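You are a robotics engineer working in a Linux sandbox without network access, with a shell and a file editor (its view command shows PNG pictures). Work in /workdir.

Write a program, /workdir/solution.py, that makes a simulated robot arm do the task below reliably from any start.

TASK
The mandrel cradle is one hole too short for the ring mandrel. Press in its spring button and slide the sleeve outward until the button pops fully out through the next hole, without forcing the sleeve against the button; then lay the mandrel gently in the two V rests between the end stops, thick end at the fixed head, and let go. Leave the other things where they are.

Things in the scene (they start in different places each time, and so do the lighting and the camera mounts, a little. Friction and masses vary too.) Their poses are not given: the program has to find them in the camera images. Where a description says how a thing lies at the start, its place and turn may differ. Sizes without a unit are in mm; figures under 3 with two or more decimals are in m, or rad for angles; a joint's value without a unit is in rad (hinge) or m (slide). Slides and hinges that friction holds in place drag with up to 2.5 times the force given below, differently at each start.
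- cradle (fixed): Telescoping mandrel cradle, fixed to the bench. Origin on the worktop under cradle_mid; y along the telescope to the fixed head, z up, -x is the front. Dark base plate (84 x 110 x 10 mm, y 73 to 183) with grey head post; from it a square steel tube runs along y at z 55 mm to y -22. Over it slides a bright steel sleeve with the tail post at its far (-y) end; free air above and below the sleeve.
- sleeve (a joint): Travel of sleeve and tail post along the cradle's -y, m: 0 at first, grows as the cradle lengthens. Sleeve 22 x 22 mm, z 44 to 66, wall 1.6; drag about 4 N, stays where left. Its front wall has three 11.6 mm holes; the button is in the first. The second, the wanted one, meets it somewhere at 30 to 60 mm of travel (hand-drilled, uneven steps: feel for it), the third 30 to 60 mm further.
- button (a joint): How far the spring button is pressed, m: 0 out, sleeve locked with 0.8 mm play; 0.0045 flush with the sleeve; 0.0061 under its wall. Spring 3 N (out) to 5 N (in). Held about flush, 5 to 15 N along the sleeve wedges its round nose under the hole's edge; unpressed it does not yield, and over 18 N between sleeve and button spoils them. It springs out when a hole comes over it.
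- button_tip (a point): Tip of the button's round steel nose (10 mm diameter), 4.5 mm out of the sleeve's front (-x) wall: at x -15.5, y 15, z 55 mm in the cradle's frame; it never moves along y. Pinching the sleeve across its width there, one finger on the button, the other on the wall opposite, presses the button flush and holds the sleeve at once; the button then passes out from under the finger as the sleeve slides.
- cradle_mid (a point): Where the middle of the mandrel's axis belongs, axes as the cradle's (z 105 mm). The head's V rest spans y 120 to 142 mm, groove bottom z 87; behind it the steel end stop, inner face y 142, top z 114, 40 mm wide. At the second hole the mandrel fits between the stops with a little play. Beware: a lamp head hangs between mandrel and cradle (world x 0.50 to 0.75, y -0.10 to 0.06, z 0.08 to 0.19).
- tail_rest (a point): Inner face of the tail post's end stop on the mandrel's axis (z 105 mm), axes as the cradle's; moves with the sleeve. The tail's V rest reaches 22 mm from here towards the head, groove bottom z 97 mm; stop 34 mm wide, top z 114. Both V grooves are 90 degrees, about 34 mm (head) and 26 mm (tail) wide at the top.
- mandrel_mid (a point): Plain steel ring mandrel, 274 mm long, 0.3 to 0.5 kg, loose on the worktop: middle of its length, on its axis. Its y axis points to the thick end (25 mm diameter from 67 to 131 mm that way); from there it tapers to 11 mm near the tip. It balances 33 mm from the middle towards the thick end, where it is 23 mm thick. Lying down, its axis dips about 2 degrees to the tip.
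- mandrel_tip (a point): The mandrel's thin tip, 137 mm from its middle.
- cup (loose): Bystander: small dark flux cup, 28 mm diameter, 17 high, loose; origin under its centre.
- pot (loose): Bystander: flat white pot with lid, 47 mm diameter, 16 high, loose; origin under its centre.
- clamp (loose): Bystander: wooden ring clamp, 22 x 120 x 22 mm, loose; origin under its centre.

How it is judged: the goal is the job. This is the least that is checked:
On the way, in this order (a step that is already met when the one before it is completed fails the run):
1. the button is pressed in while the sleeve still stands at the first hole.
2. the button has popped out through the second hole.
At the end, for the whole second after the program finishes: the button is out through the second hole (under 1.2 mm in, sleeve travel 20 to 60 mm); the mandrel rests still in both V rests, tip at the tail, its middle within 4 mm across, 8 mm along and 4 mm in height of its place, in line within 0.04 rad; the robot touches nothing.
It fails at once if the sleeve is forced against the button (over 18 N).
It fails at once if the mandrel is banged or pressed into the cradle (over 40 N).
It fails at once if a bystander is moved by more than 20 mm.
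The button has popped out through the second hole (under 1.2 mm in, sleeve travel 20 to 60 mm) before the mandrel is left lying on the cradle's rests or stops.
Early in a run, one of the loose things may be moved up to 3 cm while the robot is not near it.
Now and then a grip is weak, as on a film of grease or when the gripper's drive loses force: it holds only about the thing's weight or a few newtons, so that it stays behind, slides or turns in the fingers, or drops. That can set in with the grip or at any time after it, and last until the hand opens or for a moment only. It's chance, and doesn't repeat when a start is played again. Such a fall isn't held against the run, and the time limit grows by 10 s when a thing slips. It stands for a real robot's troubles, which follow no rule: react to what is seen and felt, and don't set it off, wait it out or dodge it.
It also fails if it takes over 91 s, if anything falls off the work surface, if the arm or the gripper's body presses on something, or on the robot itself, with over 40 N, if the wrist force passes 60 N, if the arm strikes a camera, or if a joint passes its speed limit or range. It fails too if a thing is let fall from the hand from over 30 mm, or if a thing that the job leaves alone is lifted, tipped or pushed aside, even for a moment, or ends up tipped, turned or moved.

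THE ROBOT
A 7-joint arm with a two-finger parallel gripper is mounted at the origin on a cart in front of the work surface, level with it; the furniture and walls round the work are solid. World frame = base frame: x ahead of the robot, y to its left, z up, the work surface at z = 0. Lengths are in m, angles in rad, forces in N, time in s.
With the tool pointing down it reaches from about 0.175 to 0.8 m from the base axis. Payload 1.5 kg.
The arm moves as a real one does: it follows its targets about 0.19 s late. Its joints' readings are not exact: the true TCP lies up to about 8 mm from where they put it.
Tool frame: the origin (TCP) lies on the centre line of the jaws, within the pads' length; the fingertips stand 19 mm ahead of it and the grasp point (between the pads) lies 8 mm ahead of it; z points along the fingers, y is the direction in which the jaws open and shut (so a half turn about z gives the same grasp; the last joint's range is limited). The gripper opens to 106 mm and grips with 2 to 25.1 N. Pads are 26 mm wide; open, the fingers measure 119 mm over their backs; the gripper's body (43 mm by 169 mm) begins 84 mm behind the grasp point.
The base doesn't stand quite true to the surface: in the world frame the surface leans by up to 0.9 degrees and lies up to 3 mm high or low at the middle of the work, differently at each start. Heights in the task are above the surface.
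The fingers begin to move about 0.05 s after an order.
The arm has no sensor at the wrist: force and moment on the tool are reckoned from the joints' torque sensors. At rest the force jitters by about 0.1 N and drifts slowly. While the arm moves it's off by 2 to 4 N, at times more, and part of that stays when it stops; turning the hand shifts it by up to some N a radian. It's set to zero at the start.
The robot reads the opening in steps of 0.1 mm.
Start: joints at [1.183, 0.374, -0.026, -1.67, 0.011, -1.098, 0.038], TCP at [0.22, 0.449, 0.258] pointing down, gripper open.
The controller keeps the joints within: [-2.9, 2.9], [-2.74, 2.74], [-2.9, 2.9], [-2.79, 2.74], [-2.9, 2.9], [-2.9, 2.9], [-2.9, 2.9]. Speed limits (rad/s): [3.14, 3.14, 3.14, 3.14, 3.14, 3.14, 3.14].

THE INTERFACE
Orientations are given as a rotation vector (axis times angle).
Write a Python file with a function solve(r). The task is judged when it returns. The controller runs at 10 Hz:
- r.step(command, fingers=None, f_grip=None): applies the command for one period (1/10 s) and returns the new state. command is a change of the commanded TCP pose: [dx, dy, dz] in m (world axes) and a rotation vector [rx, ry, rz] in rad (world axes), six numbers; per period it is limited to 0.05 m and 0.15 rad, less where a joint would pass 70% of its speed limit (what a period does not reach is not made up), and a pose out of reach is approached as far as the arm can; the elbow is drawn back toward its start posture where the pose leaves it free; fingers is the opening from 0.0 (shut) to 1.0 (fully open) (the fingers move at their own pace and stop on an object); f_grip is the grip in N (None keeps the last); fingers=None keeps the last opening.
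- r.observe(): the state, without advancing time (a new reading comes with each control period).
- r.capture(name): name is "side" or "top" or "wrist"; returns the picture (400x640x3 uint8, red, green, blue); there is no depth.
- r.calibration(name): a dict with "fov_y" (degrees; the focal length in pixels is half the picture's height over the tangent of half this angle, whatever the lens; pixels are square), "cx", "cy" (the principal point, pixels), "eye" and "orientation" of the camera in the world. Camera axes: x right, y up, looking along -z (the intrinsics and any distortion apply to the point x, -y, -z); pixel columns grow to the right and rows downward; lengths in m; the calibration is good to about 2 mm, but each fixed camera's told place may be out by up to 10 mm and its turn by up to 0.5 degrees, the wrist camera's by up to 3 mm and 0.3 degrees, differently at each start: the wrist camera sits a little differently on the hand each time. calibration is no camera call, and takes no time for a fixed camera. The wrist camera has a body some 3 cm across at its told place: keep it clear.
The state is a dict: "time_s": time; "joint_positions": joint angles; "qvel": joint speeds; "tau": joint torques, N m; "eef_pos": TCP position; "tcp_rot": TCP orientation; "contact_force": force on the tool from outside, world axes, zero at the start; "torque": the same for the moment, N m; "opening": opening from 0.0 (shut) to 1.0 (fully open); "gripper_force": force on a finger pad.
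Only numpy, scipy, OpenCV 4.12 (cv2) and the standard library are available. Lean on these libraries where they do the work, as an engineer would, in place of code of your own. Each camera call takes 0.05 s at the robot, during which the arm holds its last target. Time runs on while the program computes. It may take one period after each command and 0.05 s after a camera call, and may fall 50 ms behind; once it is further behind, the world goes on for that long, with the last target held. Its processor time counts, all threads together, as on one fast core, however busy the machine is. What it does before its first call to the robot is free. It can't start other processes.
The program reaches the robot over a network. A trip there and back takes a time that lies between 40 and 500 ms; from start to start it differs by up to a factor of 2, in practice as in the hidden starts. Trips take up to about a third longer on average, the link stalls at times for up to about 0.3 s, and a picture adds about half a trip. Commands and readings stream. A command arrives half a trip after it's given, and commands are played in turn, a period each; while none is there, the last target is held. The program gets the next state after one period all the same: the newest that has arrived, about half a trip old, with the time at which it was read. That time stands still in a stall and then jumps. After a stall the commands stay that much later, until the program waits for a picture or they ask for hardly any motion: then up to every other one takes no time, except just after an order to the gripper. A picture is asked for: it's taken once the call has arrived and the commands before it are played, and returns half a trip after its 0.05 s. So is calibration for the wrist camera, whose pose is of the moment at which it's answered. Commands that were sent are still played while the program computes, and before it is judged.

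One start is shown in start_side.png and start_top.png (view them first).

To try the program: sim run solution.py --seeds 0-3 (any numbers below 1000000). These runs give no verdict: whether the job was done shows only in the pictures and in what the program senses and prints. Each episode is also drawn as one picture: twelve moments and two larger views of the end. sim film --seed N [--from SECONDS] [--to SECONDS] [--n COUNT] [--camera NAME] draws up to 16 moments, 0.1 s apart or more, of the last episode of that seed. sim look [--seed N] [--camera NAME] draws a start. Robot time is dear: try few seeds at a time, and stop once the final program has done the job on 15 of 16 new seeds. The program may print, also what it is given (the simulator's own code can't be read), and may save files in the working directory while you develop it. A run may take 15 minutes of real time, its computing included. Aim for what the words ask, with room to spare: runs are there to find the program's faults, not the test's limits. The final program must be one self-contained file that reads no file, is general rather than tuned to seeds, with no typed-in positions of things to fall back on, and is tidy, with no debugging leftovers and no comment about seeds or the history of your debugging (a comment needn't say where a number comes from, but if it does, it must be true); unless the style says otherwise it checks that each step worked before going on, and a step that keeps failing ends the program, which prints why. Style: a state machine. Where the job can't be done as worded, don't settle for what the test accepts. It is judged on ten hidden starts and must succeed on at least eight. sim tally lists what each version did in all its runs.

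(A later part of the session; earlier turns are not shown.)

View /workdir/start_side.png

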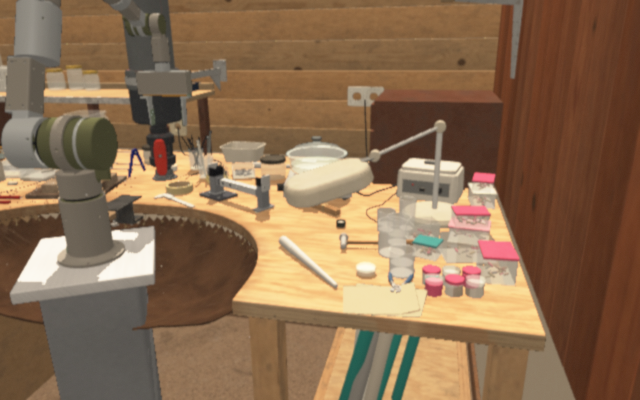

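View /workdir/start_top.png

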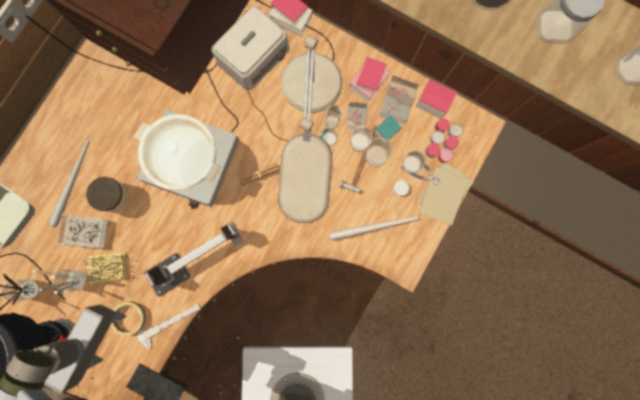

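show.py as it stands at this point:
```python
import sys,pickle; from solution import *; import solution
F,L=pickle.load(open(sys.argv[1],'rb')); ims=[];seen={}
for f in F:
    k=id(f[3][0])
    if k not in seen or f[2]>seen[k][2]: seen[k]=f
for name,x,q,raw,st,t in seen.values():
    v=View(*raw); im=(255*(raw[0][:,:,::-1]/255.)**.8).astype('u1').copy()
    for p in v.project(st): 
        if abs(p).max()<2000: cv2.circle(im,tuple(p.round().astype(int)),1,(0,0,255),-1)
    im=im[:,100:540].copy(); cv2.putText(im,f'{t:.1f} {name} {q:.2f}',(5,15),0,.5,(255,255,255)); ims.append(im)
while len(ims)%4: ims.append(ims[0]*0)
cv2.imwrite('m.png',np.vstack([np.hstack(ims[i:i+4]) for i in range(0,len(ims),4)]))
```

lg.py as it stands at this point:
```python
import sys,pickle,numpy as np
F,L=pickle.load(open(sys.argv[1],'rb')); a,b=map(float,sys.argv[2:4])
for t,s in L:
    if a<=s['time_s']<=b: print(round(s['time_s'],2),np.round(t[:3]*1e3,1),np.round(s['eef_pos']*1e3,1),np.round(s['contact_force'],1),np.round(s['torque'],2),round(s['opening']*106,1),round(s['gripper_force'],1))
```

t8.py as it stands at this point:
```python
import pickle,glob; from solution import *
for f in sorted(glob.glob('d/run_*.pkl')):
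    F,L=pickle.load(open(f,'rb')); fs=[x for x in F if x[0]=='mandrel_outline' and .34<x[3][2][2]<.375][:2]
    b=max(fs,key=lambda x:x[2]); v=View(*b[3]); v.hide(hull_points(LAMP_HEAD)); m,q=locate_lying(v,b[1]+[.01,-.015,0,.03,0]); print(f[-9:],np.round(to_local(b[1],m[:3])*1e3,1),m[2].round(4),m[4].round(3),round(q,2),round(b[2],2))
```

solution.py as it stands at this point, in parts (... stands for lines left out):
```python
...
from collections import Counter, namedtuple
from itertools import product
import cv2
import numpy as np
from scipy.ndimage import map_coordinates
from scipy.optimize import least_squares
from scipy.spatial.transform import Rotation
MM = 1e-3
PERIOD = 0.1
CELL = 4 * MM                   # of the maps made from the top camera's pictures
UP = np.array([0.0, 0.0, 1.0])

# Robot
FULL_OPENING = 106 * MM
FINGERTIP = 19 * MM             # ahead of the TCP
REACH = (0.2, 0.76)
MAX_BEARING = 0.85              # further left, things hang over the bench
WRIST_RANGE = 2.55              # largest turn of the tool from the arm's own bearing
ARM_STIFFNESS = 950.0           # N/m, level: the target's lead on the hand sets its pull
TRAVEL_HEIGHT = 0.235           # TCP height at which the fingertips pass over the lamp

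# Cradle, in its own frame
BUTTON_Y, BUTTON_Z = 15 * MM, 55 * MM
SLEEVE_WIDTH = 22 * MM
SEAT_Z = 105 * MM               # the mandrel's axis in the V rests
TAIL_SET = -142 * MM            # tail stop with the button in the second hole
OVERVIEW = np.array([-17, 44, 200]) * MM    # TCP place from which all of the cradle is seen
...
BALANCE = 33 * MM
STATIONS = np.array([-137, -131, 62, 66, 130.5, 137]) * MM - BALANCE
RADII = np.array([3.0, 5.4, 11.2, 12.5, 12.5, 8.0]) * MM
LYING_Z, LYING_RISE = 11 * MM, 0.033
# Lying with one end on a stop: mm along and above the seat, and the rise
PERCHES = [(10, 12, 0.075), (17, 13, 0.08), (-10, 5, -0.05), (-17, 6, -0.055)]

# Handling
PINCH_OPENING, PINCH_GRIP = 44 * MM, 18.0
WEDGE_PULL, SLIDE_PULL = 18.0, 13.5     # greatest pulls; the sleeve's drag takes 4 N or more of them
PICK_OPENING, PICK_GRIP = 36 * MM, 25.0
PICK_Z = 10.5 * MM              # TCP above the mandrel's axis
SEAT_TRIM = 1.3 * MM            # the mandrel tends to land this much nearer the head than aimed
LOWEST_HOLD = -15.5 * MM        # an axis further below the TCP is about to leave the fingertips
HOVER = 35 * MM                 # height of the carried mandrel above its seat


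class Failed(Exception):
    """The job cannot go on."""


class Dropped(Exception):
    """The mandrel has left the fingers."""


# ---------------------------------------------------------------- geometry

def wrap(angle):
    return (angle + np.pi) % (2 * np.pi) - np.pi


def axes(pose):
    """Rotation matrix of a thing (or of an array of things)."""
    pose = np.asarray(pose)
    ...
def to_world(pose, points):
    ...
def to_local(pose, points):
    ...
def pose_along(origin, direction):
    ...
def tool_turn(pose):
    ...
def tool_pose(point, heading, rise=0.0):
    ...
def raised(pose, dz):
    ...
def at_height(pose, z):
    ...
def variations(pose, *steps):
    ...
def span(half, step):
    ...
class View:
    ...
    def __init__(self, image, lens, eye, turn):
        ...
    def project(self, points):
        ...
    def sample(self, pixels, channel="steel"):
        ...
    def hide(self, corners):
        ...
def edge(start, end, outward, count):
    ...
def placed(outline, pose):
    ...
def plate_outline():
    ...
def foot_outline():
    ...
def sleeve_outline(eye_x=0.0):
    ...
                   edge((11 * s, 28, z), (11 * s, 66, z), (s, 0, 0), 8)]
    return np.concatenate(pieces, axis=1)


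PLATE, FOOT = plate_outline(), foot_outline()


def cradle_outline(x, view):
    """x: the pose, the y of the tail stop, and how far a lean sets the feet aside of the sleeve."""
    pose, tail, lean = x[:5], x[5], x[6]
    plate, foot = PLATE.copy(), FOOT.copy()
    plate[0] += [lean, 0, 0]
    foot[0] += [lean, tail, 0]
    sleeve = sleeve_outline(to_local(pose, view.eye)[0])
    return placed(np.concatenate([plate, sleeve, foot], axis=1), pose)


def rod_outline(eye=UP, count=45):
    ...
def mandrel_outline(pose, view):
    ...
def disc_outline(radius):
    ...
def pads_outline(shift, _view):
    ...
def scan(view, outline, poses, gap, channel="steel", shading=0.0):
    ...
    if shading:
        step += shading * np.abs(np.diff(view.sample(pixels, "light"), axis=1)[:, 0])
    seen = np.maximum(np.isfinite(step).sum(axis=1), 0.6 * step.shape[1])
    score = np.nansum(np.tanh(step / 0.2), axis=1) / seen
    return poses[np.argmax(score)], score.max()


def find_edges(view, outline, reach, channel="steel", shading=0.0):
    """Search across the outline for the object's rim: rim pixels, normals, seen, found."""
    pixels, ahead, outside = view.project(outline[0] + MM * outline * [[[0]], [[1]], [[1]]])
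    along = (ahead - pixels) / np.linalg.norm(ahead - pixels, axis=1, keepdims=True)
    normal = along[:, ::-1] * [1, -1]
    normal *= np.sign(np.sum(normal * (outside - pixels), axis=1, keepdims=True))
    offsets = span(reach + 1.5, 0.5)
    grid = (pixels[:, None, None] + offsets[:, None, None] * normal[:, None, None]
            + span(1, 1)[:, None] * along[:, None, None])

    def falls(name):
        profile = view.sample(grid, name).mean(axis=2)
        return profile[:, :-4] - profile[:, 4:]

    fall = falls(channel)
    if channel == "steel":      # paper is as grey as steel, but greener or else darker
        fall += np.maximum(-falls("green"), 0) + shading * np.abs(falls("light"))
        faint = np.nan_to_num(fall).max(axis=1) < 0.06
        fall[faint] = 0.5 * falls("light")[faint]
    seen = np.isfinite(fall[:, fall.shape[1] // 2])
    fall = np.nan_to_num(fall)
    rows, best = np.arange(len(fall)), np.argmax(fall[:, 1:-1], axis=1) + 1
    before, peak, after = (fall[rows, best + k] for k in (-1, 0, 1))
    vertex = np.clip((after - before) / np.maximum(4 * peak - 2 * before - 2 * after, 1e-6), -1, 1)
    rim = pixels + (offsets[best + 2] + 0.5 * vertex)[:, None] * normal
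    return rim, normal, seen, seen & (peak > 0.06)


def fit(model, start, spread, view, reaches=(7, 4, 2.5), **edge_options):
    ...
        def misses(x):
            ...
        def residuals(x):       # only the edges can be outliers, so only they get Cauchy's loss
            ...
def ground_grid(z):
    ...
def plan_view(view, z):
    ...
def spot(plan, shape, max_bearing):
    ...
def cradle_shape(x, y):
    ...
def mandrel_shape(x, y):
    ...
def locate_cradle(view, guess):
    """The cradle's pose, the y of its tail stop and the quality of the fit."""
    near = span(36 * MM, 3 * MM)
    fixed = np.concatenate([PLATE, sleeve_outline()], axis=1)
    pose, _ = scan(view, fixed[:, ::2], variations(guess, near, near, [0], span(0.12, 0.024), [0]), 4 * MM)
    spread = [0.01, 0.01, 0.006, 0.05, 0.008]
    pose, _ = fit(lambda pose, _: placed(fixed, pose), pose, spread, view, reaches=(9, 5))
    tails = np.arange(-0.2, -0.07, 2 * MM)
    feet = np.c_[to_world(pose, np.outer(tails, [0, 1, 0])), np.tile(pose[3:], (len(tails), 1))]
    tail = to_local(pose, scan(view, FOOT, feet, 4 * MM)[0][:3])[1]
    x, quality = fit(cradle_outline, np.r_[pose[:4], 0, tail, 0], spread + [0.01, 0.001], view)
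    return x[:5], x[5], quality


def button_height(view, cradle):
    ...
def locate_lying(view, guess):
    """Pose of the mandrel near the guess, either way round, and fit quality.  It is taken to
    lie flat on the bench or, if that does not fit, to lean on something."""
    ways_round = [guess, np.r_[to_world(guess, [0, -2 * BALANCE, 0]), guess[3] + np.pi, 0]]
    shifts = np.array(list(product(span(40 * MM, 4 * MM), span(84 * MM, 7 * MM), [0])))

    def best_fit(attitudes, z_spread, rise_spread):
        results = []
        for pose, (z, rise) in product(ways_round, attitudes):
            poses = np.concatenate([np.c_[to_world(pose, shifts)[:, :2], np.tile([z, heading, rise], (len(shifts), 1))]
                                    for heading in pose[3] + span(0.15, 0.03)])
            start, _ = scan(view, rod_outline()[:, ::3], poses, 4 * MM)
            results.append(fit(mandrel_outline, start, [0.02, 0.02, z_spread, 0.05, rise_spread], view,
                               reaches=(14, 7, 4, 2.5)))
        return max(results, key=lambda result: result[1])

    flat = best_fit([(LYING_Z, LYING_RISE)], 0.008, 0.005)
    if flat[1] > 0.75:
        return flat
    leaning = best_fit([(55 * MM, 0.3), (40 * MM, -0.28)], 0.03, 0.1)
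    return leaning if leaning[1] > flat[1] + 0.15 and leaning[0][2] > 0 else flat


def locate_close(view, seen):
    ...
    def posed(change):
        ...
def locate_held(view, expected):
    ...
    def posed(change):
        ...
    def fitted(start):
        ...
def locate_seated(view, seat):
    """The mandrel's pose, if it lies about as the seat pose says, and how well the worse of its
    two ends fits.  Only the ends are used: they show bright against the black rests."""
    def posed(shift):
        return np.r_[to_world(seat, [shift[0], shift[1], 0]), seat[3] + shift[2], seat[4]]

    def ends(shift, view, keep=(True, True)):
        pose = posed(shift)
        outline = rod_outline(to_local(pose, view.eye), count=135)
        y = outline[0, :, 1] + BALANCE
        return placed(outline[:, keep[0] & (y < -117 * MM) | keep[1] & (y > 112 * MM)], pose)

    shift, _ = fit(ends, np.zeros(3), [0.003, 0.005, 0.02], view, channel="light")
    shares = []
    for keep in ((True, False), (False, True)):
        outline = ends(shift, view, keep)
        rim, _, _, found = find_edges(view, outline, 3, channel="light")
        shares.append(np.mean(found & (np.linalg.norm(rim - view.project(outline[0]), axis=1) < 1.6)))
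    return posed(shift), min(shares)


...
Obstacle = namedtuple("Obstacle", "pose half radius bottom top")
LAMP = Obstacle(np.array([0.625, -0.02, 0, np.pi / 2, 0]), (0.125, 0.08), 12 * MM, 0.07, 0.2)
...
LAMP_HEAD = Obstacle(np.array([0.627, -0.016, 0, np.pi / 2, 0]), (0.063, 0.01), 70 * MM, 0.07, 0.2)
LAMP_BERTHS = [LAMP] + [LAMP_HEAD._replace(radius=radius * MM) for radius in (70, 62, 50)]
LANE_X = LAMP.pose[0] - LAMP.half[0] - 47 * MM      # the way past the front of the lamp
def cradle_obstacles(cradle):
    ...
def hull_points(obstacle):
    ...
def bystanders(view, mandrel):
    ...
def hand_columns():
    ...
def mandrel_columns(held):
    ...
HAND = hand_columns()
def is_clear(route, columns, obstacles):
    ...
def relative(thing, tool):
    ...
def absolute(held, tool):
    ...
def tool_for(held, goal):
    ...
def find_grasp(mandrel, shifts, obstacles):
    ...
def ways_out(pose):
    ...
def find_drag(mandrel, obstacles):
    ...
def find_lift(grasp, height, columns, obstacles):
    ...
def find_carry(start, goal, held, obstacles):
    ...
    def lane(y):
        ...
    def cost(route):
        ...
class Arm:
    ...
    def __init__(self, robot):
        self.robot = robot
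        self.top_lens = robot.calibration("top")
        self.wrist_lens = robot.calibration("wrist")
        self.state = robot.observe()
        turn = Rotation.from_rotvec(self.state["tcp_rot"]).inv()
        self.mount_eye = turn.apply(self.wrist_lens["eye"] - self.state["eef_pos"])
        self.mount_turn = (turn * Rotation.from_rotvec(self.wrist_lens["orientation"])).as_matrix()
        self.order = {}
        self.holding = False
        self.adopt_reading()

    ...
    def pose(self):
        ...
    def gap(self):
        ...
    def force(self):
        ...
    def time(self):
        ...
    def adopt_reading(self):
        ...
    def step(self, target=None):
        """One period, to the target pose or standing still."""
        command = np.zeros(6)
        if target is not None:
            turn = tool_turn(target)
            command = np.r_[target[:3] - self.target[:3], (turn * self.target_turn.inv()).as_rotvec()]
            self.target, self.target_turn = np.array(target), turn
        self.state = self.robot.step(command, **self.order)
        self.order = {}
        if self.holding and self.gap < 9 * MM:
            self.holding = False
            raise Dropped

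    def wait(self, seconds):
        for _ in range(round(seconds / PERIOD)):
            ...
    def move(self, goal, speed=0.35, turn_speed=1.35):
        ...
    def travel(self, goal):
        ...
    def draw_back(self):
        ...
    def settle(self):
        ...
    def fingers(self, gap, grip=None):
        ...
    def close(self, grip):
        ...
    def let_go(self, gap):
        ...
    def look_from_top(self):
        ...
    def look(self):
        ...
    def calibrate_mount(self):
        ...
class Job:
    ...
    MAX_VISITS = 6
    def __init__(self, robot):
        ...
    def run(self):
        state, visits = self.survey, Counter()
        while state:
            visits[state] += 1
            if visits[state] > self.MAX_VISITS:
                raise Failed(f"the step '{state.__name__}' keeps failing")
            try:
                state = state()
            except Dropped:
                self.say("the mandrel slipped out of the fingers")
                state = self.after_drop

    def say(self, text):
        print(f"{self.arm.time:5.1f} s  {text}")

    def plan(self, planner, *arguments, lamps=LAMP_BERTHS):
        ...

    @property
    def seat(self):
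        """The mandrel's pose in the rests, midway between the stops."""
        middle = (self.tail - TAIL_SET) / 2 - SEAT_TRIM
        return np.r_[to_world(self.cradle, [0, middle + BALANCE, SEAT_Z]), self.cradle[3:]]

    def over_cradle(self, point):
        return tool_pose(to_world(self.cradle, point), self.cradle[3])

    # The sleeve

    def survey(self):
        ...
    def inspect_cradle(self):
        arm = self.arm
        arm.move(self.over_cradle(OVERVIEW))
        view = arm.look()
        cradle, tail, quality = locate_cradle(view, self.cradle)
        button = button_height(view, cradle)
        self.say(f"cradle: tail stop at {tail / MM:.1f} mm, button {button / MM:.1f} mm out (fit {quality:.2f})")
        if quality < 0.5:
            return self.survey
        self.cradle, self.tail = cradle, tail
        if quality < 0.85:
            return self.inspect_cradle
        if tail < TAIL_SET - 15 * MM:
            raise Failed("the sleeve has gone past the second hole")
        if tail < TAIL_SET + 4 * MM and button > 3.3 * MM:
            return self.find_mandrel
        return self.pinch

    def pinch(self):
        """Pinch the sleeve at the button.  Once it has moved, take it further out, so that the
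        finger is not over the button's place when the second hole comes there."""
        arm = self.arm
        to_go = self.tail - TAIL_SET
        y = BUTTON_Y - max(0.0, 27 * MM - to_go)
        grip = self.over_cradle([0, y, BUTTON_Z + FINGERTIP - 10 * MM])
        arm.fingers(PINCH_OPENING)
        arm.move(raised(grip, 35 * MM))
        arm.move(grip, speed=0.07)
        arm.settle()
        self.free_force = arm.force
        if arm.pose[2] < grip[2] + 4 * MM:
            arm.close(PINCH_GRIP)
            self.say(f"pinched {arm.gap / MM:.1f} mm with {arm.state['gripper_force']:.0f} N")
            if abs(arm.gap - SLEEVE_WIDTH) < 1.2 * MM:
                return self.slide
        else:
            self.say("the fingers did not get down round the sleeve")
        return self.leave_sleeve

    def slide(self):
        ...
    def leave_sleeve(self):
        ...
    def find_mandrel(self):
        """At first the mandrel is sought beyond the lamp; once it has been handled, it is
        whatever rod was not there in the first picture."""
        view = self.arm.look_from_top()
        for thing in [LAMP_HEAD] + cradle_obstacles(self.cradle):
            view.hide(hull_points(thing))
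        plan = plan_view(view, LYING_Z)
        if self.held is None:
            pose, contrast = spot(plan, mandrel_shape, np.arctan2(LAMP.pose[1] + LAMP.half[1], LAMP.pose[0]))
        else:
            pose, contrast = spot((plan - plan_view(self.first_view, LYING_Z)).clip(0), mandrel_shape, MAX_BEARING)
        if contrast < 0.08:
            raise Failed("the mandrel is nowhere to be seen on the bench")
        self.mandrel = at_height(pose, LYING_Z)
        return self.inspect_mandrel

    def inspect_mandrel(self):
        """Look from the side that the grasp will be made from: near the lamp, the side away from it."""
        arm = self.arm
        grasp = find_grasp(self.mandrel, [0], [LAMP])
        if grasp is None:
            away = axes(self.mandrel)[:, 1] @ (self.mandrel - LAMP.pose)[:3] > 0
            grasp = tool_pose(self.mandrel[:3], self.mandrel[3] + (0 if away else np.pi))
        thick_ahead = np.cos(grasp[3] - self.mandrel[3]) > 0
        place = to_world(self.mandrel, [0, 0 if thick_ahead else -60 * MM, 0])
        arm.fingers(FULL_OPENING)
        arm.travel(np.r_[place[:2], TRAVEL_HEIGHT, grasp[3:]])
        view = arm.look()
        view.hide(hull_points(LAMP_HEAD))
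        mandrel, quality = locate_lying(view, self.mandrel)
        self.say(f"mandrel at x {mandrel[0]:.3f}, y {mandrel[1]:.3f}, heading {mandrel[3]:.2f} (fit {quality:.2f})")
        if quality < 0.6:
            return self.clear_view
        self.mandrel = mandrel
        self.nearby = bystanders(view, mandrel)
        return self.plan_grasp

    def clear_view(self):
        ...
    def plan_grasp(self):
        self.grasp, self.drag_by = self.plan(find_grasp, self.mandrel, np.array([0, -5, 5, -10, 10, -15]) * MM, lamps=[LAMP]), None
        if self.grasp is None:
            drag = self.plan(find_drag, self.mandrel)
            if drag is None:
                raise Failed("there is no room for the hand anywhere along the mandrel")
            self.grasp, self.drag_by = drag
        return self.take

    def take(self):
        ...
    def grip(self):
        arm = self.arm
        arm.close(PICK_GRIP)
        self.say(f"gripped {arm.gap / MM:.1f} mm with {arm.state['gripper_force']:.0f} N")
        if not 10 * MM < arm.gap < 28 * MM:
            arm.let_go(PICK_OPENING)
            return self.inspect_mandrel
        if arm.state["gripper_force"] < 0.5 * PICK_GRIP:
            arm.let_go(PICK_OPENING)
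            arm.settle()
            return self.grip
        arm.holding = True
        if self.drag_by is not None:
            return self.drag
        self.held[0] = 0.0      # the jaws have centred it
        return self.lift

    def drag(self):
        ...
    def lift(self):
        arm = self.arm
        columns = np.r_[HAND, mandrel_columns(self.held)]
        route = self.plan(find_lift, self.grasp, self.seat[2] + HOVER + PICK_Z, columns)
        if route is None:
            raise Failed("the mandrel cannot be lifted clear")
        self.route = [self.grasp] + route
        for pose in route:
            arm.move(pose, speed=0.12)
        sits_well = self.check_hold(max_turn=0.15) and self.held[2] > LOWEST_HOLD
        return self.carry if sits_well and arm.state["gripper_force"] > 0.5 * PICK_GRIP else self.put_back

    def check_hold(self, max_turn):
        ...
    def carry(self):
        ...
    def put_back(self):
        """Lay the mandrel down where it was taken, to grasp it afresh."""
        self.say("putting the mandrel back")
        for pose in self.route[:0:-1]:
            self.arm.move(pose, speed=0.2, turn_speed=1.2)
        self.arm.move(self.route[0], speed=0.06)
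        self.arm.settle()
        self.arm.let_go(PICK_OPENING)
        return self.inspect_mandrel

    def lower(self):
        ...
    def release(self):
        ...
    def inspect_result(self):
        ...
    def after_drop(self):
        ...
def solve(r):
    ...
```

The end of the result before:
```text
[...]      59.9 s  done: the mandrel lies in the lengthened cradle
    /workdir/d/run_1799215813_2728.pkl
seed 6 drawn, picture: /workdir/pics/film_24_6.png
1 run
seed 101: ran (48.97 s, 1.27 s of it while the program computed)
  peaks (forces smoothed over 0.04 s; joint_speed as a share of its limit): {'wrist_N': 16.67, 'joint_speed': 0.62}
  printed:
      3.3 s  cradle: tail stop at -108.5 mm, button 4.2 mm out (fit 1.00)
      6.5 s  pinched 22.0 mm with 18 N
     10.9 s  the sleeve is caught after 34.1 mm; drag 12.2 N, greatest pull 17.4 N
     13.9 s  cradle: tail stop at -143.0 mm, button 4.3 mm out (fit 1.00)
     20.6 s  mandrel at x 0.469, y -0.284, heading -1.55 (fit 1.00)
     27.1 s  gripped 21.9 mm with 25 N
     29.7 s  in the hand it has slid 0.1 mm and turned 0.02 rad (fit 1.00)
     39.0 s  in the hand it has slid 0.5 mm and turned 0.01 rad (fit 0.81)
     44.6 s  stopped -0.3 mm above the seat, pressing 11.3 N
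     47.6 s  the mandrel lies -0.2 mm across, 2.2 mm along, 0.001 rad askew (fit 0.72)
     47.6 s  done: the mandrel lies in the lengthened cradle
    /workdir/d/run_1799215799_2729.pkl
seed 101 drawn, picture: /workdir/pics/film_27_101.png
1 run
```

```bash
cd /workdir; python3 show.py d/run_1799215816_2732.pkl; python3 -c "
import cv2,numpy as np
a=cv2.imread('m.png')[400:1200]; b=np.hstack([cv2.imread(f'pics/{n}.png')[675:,600:] for n in ('film_26_7','film_25_105')]); cv2.imwrite('m.png',np.vstack([a,np.pad(b,((0,0),(0,560),(0,0)))]))"; sim film --seed 105 --from 30.9 --to 33.5 --n 8 --camera side
```

View /workdir/m.png

```text
picture: /workdir/pics/part_1_105.png
```

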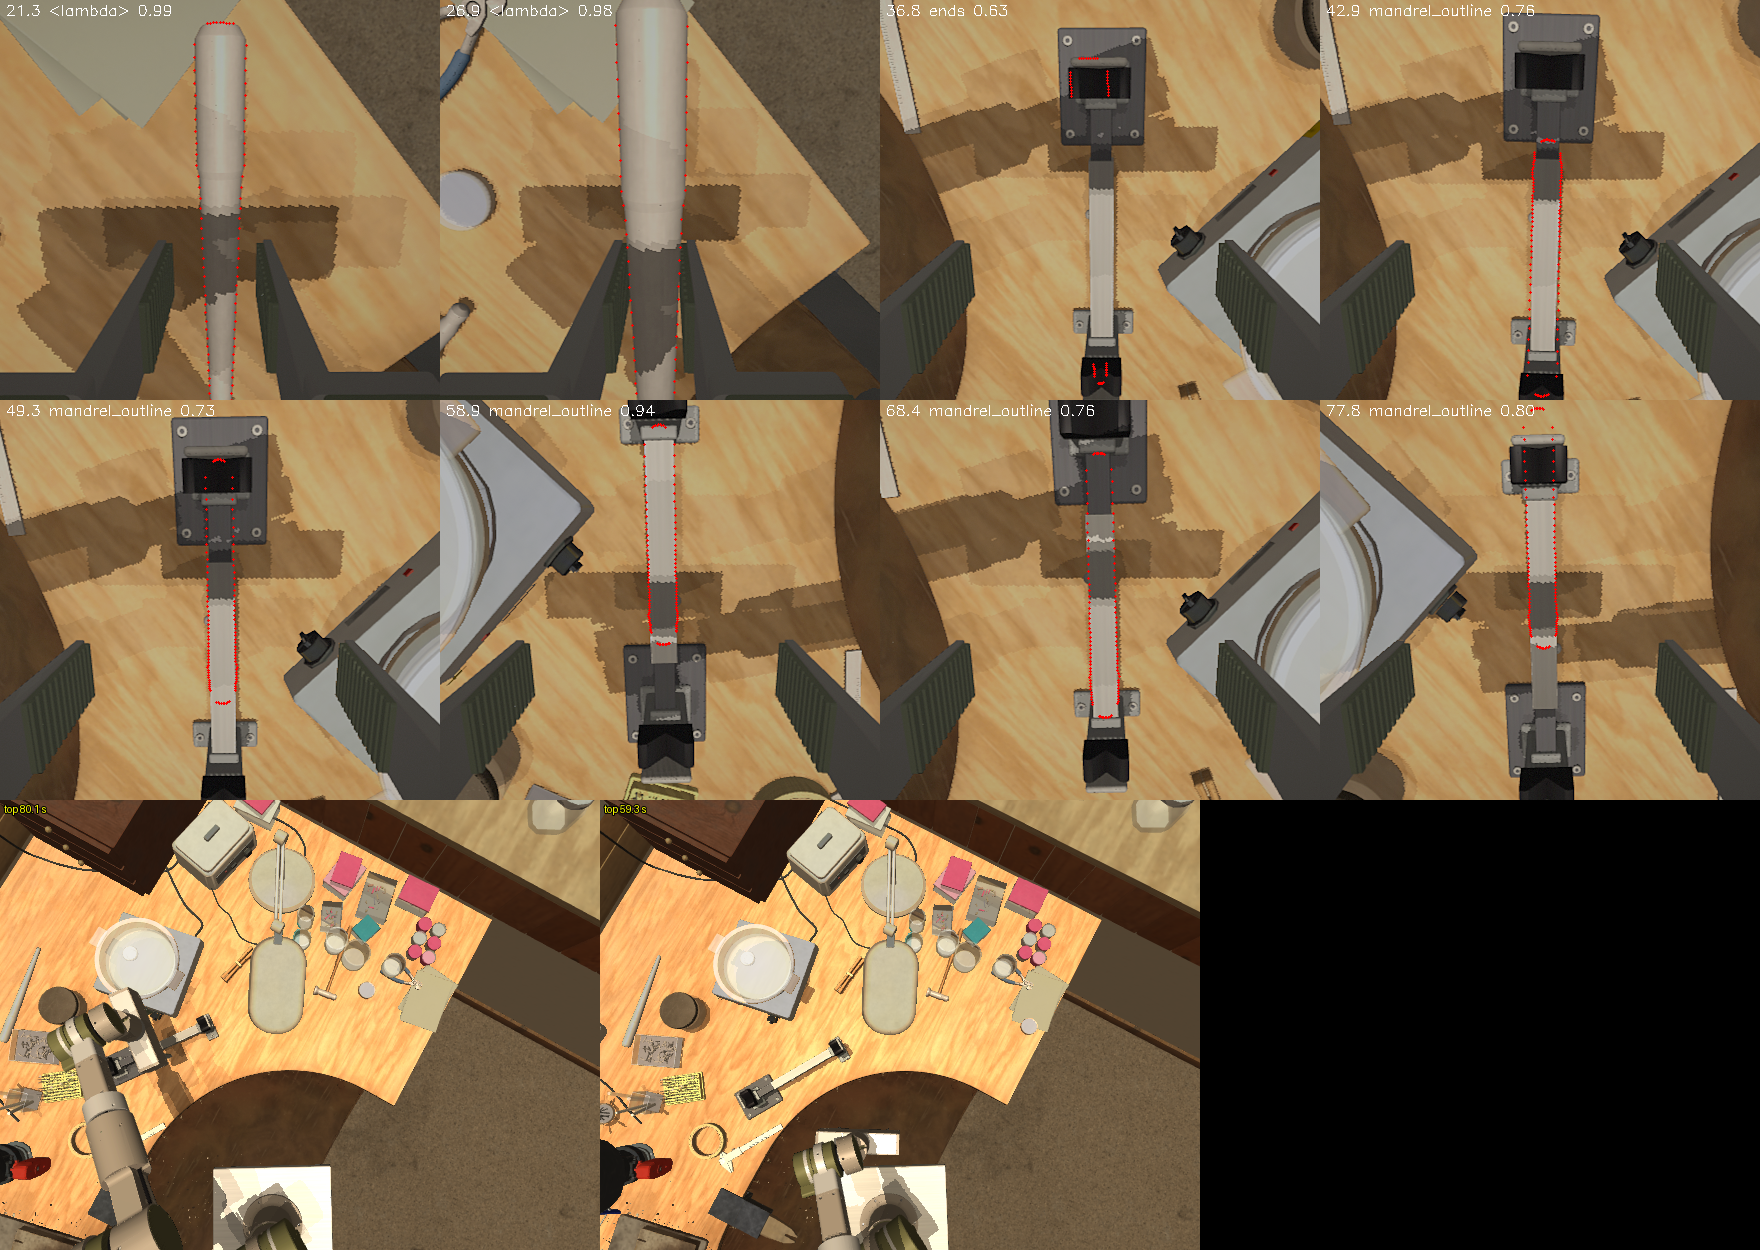

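View /workdir/pics/part_1_105.png

```bash
cd /workdir; sim film --seed 7 --from 33.3 --to 36 --n 12 --camera side; python3 lg.py d/run_1799215816_2732.pkl 32.8 34.2
```

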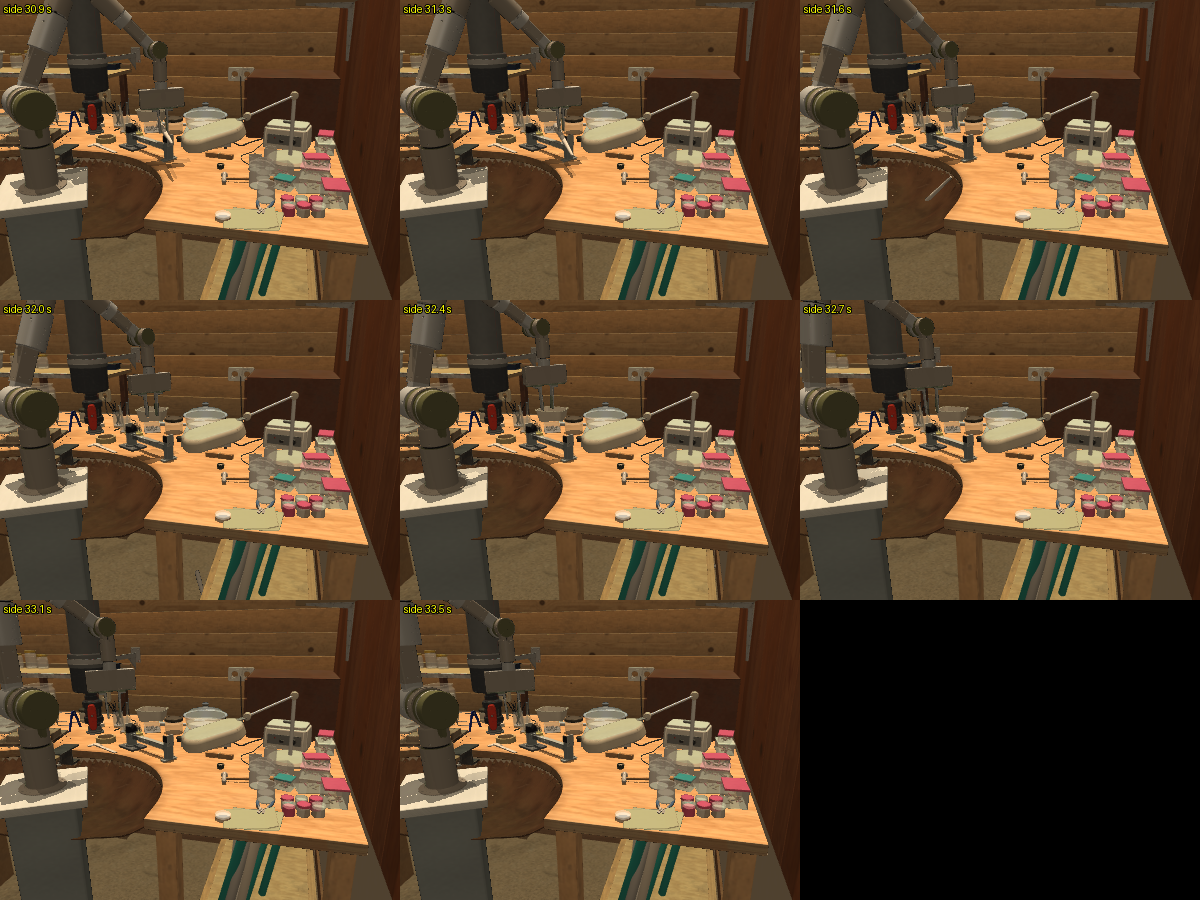

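```text
picture: /workdir/pics/part_2_7.png
32.88 [453.8 210.6 154.3] [452.4 193.3 154.3] [-1.   1.5 -3.3] [0.21 0.13 0.01] 21.9 25.0
32.98 [454.6 221.2 154.3] [452.5 198.1 154.1] [ 0.2  0.9 -4.2] [ 0.08 -0.05 -0.05] 21.9 25.0
33.06 [455.7 235.4 154.3] [452.9 201.2 154.2] [-1.  -0.9 -3.5] [-0.09  0.1   0.07] 22.7 2.0
33.17 [457.1 253.1 154.3] [453.6 208.6 154.1] [ 0.1  0.6 -1.5] [ 0.13  0.06 -0.05] 22.7 2.0
33.26 [458.5 270.8 154.3] [454.2 216.2 154.1] [-0.1 -0.6 -2.2] [0.   0.05 0.  ] 22.2 2.0
33.39 [459.8 288.5 154.3] [456.1 234.3 154.3] [-0.1 -0.  -3.4] [-0.    0.01  0.02] 22.2 2.0
33.48 [460.9 302.6 154.3] [456.7 249.7 153.9] [-2.6  0.8 -3.3] [0.09 0.3  0.06] 22.2 2.0
33.59 [461.7 313.3 154.3] [458.2 268.4 153.8] [-0.8  0.  -3.5] [-0.01  0.1   0.  ] 22.2 2.0
33.67 [462.3 320.3 154.3] [459.1 282.7 153.7] [-1.9  0.  -2.4] [-0.    0.26  0.06] 22.1 2.0
33.77 [462.6 323.9 154.3] [460.1 297.6 153.7] [-0.8  1.3 -2.7] [ 0.14  0.11 -0.02] 22.1 2.0
33.89 [462.6 323.9 154.3] [461.2 310.3 153.7] [-1.7 -0.8 -3.1] [-0.1   0.19  0.1 ] 21.5 1.8
33.98 [462.6 323.9 154.3] [461.7 316.9 153.9] [-1.6  1.3 -2.7] [ 0.09  0.12 -0.03] 19.6 1.4
34.09 [462.6 323.9 154.3] [463.1 323.  155.1] [-1.4  1.8  0.2] [ 0.18  0.21 -0.01] 2.1 0.0
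34.18 [462.6 323.9 163.2] [462.7 323.5 154.7] [-1.9  1.   0.5] [ 0.14  0.26 -0.02] 0.5 0.0
```

```bash
cd /workdir; python3 - <<'E'
exec(open('ed.py').read())
rep('''    """The mandrel has left the fingers."""
''','''    """The mandrel has left the fingers."""


class Weakened(Exception):
    """The grip on the mandrel has lost its force."""
''')
rep('''            raise Dropped
''','''            raise Dropped
        if self.holding and self.target[1] < self.turn_back_before and self.state["gripper_force"] < WEAK_GRIP:
            raise Weakened
''')
rep('''        self.holding = False
        self.adopt_reading()
''','''        self.holding = False
        self.turn_back_before = -np.inf     # short of this y, a weakening grip stops the move
        self.adopt_reading()
''')
rep('''        self.holding = False
        self.order = {"fingers"''','''        self.holding, self.turn_back_before = False, -np.inf
        self.order = {"fingers"''')
rep("PICK_Z = 10.5","WEAK_GRIP = 8.0\nPICK_Z = 10.5")
rep('''                state = self.after_drop
''','''                state = self.after_drop
            except Weakened:
                self.say("the grip has weakened")
                state = self.put_back
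''')
rep('''        self.route = [self.grasp] + route
        for pose in route:
            arm.move(pose, speed=0.12)
        sits_well = self.check_hold(max_turn=0.15) and self.held[2] > LOWEST_HOLD
        return self.carry if sits_well and arm.state["gripper_force"] > 0.5 * PICK_GRIP else self.put_back
''','''        self.route = [self.grasp]
        arm.turn_back_before = LAMP.pose[1]     # past the lamp, the rests are the nearer safe place
        for pose in route:
            arm.move(pose, speed=0.12)
            self.route.append(pose)
        return self.carry if self.check_hold(max_turn=0.15) and self.held[2] > LOWEST_HOLD else self.put_back
''')
between('''        self.say("putting the mandrel back")''',"    def lower",'''        arm = self.arm
        self.say("putting the mandrel back")
        arm.turn_back_before = -np.inf
        for pose in self.route[:0:-1]:
            arm.move(pose, speed=0.2, turn_speed=1.2)
        arm.move(raised(self.grasp, 12 * MM), speed=0.12)
        sunk = max(0.0, -self.held[2] - PICK_Z)
        arm.move(raised(self.grasp, sunk + 1 * MM), speed=0.03)
        arm.settle()
        arm.let_go(PICK_OPENING)
        return self.inspect_mandrel

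''')
rep('''        if arm.state["gripper_force"] < 0.5 * PICK_GRIP:''','''        if arm.state["gripper_force"] < WEAK_GRIP:''')
rep("REACH = (0.2, 0.76)","REACH = (0.35, 0.76)            # from the bench's front edge to as far as the hand can work")
rep("def find_edges(view, outline, reach, channel=\"steel\", shading=0.0):","def find_edges(view, outline, reach, channel=\"steel\", shading=0.0, least=0.06):")
rep("axis=1) < 0.06","axis=1) < least"); rep("(peak > 0.06)","(peak > least)")
rep('''view, channel="light")''','''view, channel="light", least=0.25)''')
rep('''outline, 3, channel="light")''','''outline, 3, channel="light", least=0.25)''')
rep("if leaning[1] > flat[1] + 0.15 and leaning[0][2] > 0 else","if leaning[1] > flat[1] + 0.15 and leaning[0][2] > 0 and abs(leaning[0][4]) < 0.5 else")
rep('''        view.hide(hull_points(LAMP_HEAD))
''','''        self.hide_furniture(view)
''')
rep('''        for thing in [LAMP_HEAD] + cradle_obstacles(self.cradle):
            view.hide(hull_points(thing))
''','''        self.hide_furniture(view)
''')
rep('''    def over_cradle(''','''    def hide_furniture(self, view):
        for thing in [LAMP_HEAD] + cradle_obstacles(self.cradle):
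            view.hide(hull_points(thing))

    def over_cradle(''')
rep('''        self.grasp, self.drag_by = self.plan(find_grasp, self.mandrel, np.array([0, -5, 5, -10, 10, -15]) * MM, lamps=[LAMP]), None
''','''        balanced = np.array([0, -5, 5, -10, 10, -15]) * MM
        self.grasp, self.drag_by = self.plan(find_grasp, self.mandrel, balanced, lamps=[LAMP]), None
''')
rep('''    return leaning if leaning[1] > flat[1] + 0.15 and leaning[0][2] > 0 and abs(leaning[0][4]) < 0.5 else flat''','''    plausible = leaning[0][2] > 0 and abs(leaning[0][4]) < 0.5
    return leaning if plausible and leaning[1] > flat[1] + 0.15 else flat''')
save()
E
cat > t10.py <<'E'
import pickle,glob; from solution import *
for f in sorted(glob.glob('d/run_*.pkl')):
    F,L=pickle.load(open(f,'rb'))
    cs=[x for x in F if x[0]=='cradle_outline']; c=cs[-1][1]
    seat=np.r_[to_world(c[:5],[0,(c[5]-TAIL_SET)/2+BALANCE,SEAT_Z]),c[3:5]]
    P=[np.r_[to_world(seat, np.array([0, y, z]) * MM), seat[3], seat[4] + rise] for y,z,rise in PERCHES]
    fin=[x for x in F if x[0]=='ends']
    s=''
    for x in fin[:1]+[cs[-1]]:
        v=View(*x[3]); s+=f"  {x[0][:4]} {locate_seated(v,seat)[1]:.2f} perch {max(locate_seated(v,p)[1] for p in P):.2f}"
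    print(f[-9:],s)
E
python3 t10.py
```

```text
_1827.pkl   crad 0.00 perch 0.00
_1906.pkl   crad 0.00 perch 0.00
_1905.pkl   crad 0.00 perch 0.00
_1909.pkl   crad 0.00 perch 0.00
_1957.pkl   crad 0.00 perch 0.00
_2095.pkl   ends 0.67 perch 0.67  crad 0.00 perch 0.00
_2119.pkl   ends 1.00 perch 0.59  crad 0.00 perch 0.00
_2120.pkl   ends 0.96 perch 0.56  crad 0.00 perch 0.00
_2124.pkl   ends 1.00 perch 0.56  crad 0.00 perch 0.00
_2121.pkl   ends 0.93 perch 0.56  crad 0.00 perch 0.00
_2292.pkl   ends 0.85 perch 0.56  crad 0.00 perch 0.00
_2291.pkl   ends 0.96 perch 0.52  crad 0.00 perch 0.00
_2287.pkl   crad 0.00 perch 0.00
_2503.pkl   ends 0.64 perch 0.63  crad 0.00 perch 0.00
_2531.pkl   crad 0.00 perch 0.04
_2533.pkl   ends 1.00 perch 0.56  crad 0.00 perch 0.00
_2529.pkl   ends 0.64 perch 0.59  crad 0.00 perch 0.00
_2561.pkl   ends 0.93 perch 0.48  crad 0.00 perch 0.00
_2530.pkl   ends 0.64 perch 0.56  crad 0.00 perch 0.00
_2569.pkl   ends 0.74 perch 0.32  crad 0.00 perch 0.00
_2729.pkl   ends 0.72 perch 0.59  crad 0.00 perch 0.00
_2728.pkl   ends 0.93 perch 0.56  crad 0.00 perch 0.00
_2732.pkl   ends 0.16 perch 0.16  crad 0.00 perch 0.00
_2734.pkl   crad 0.00 perch 0.00
```

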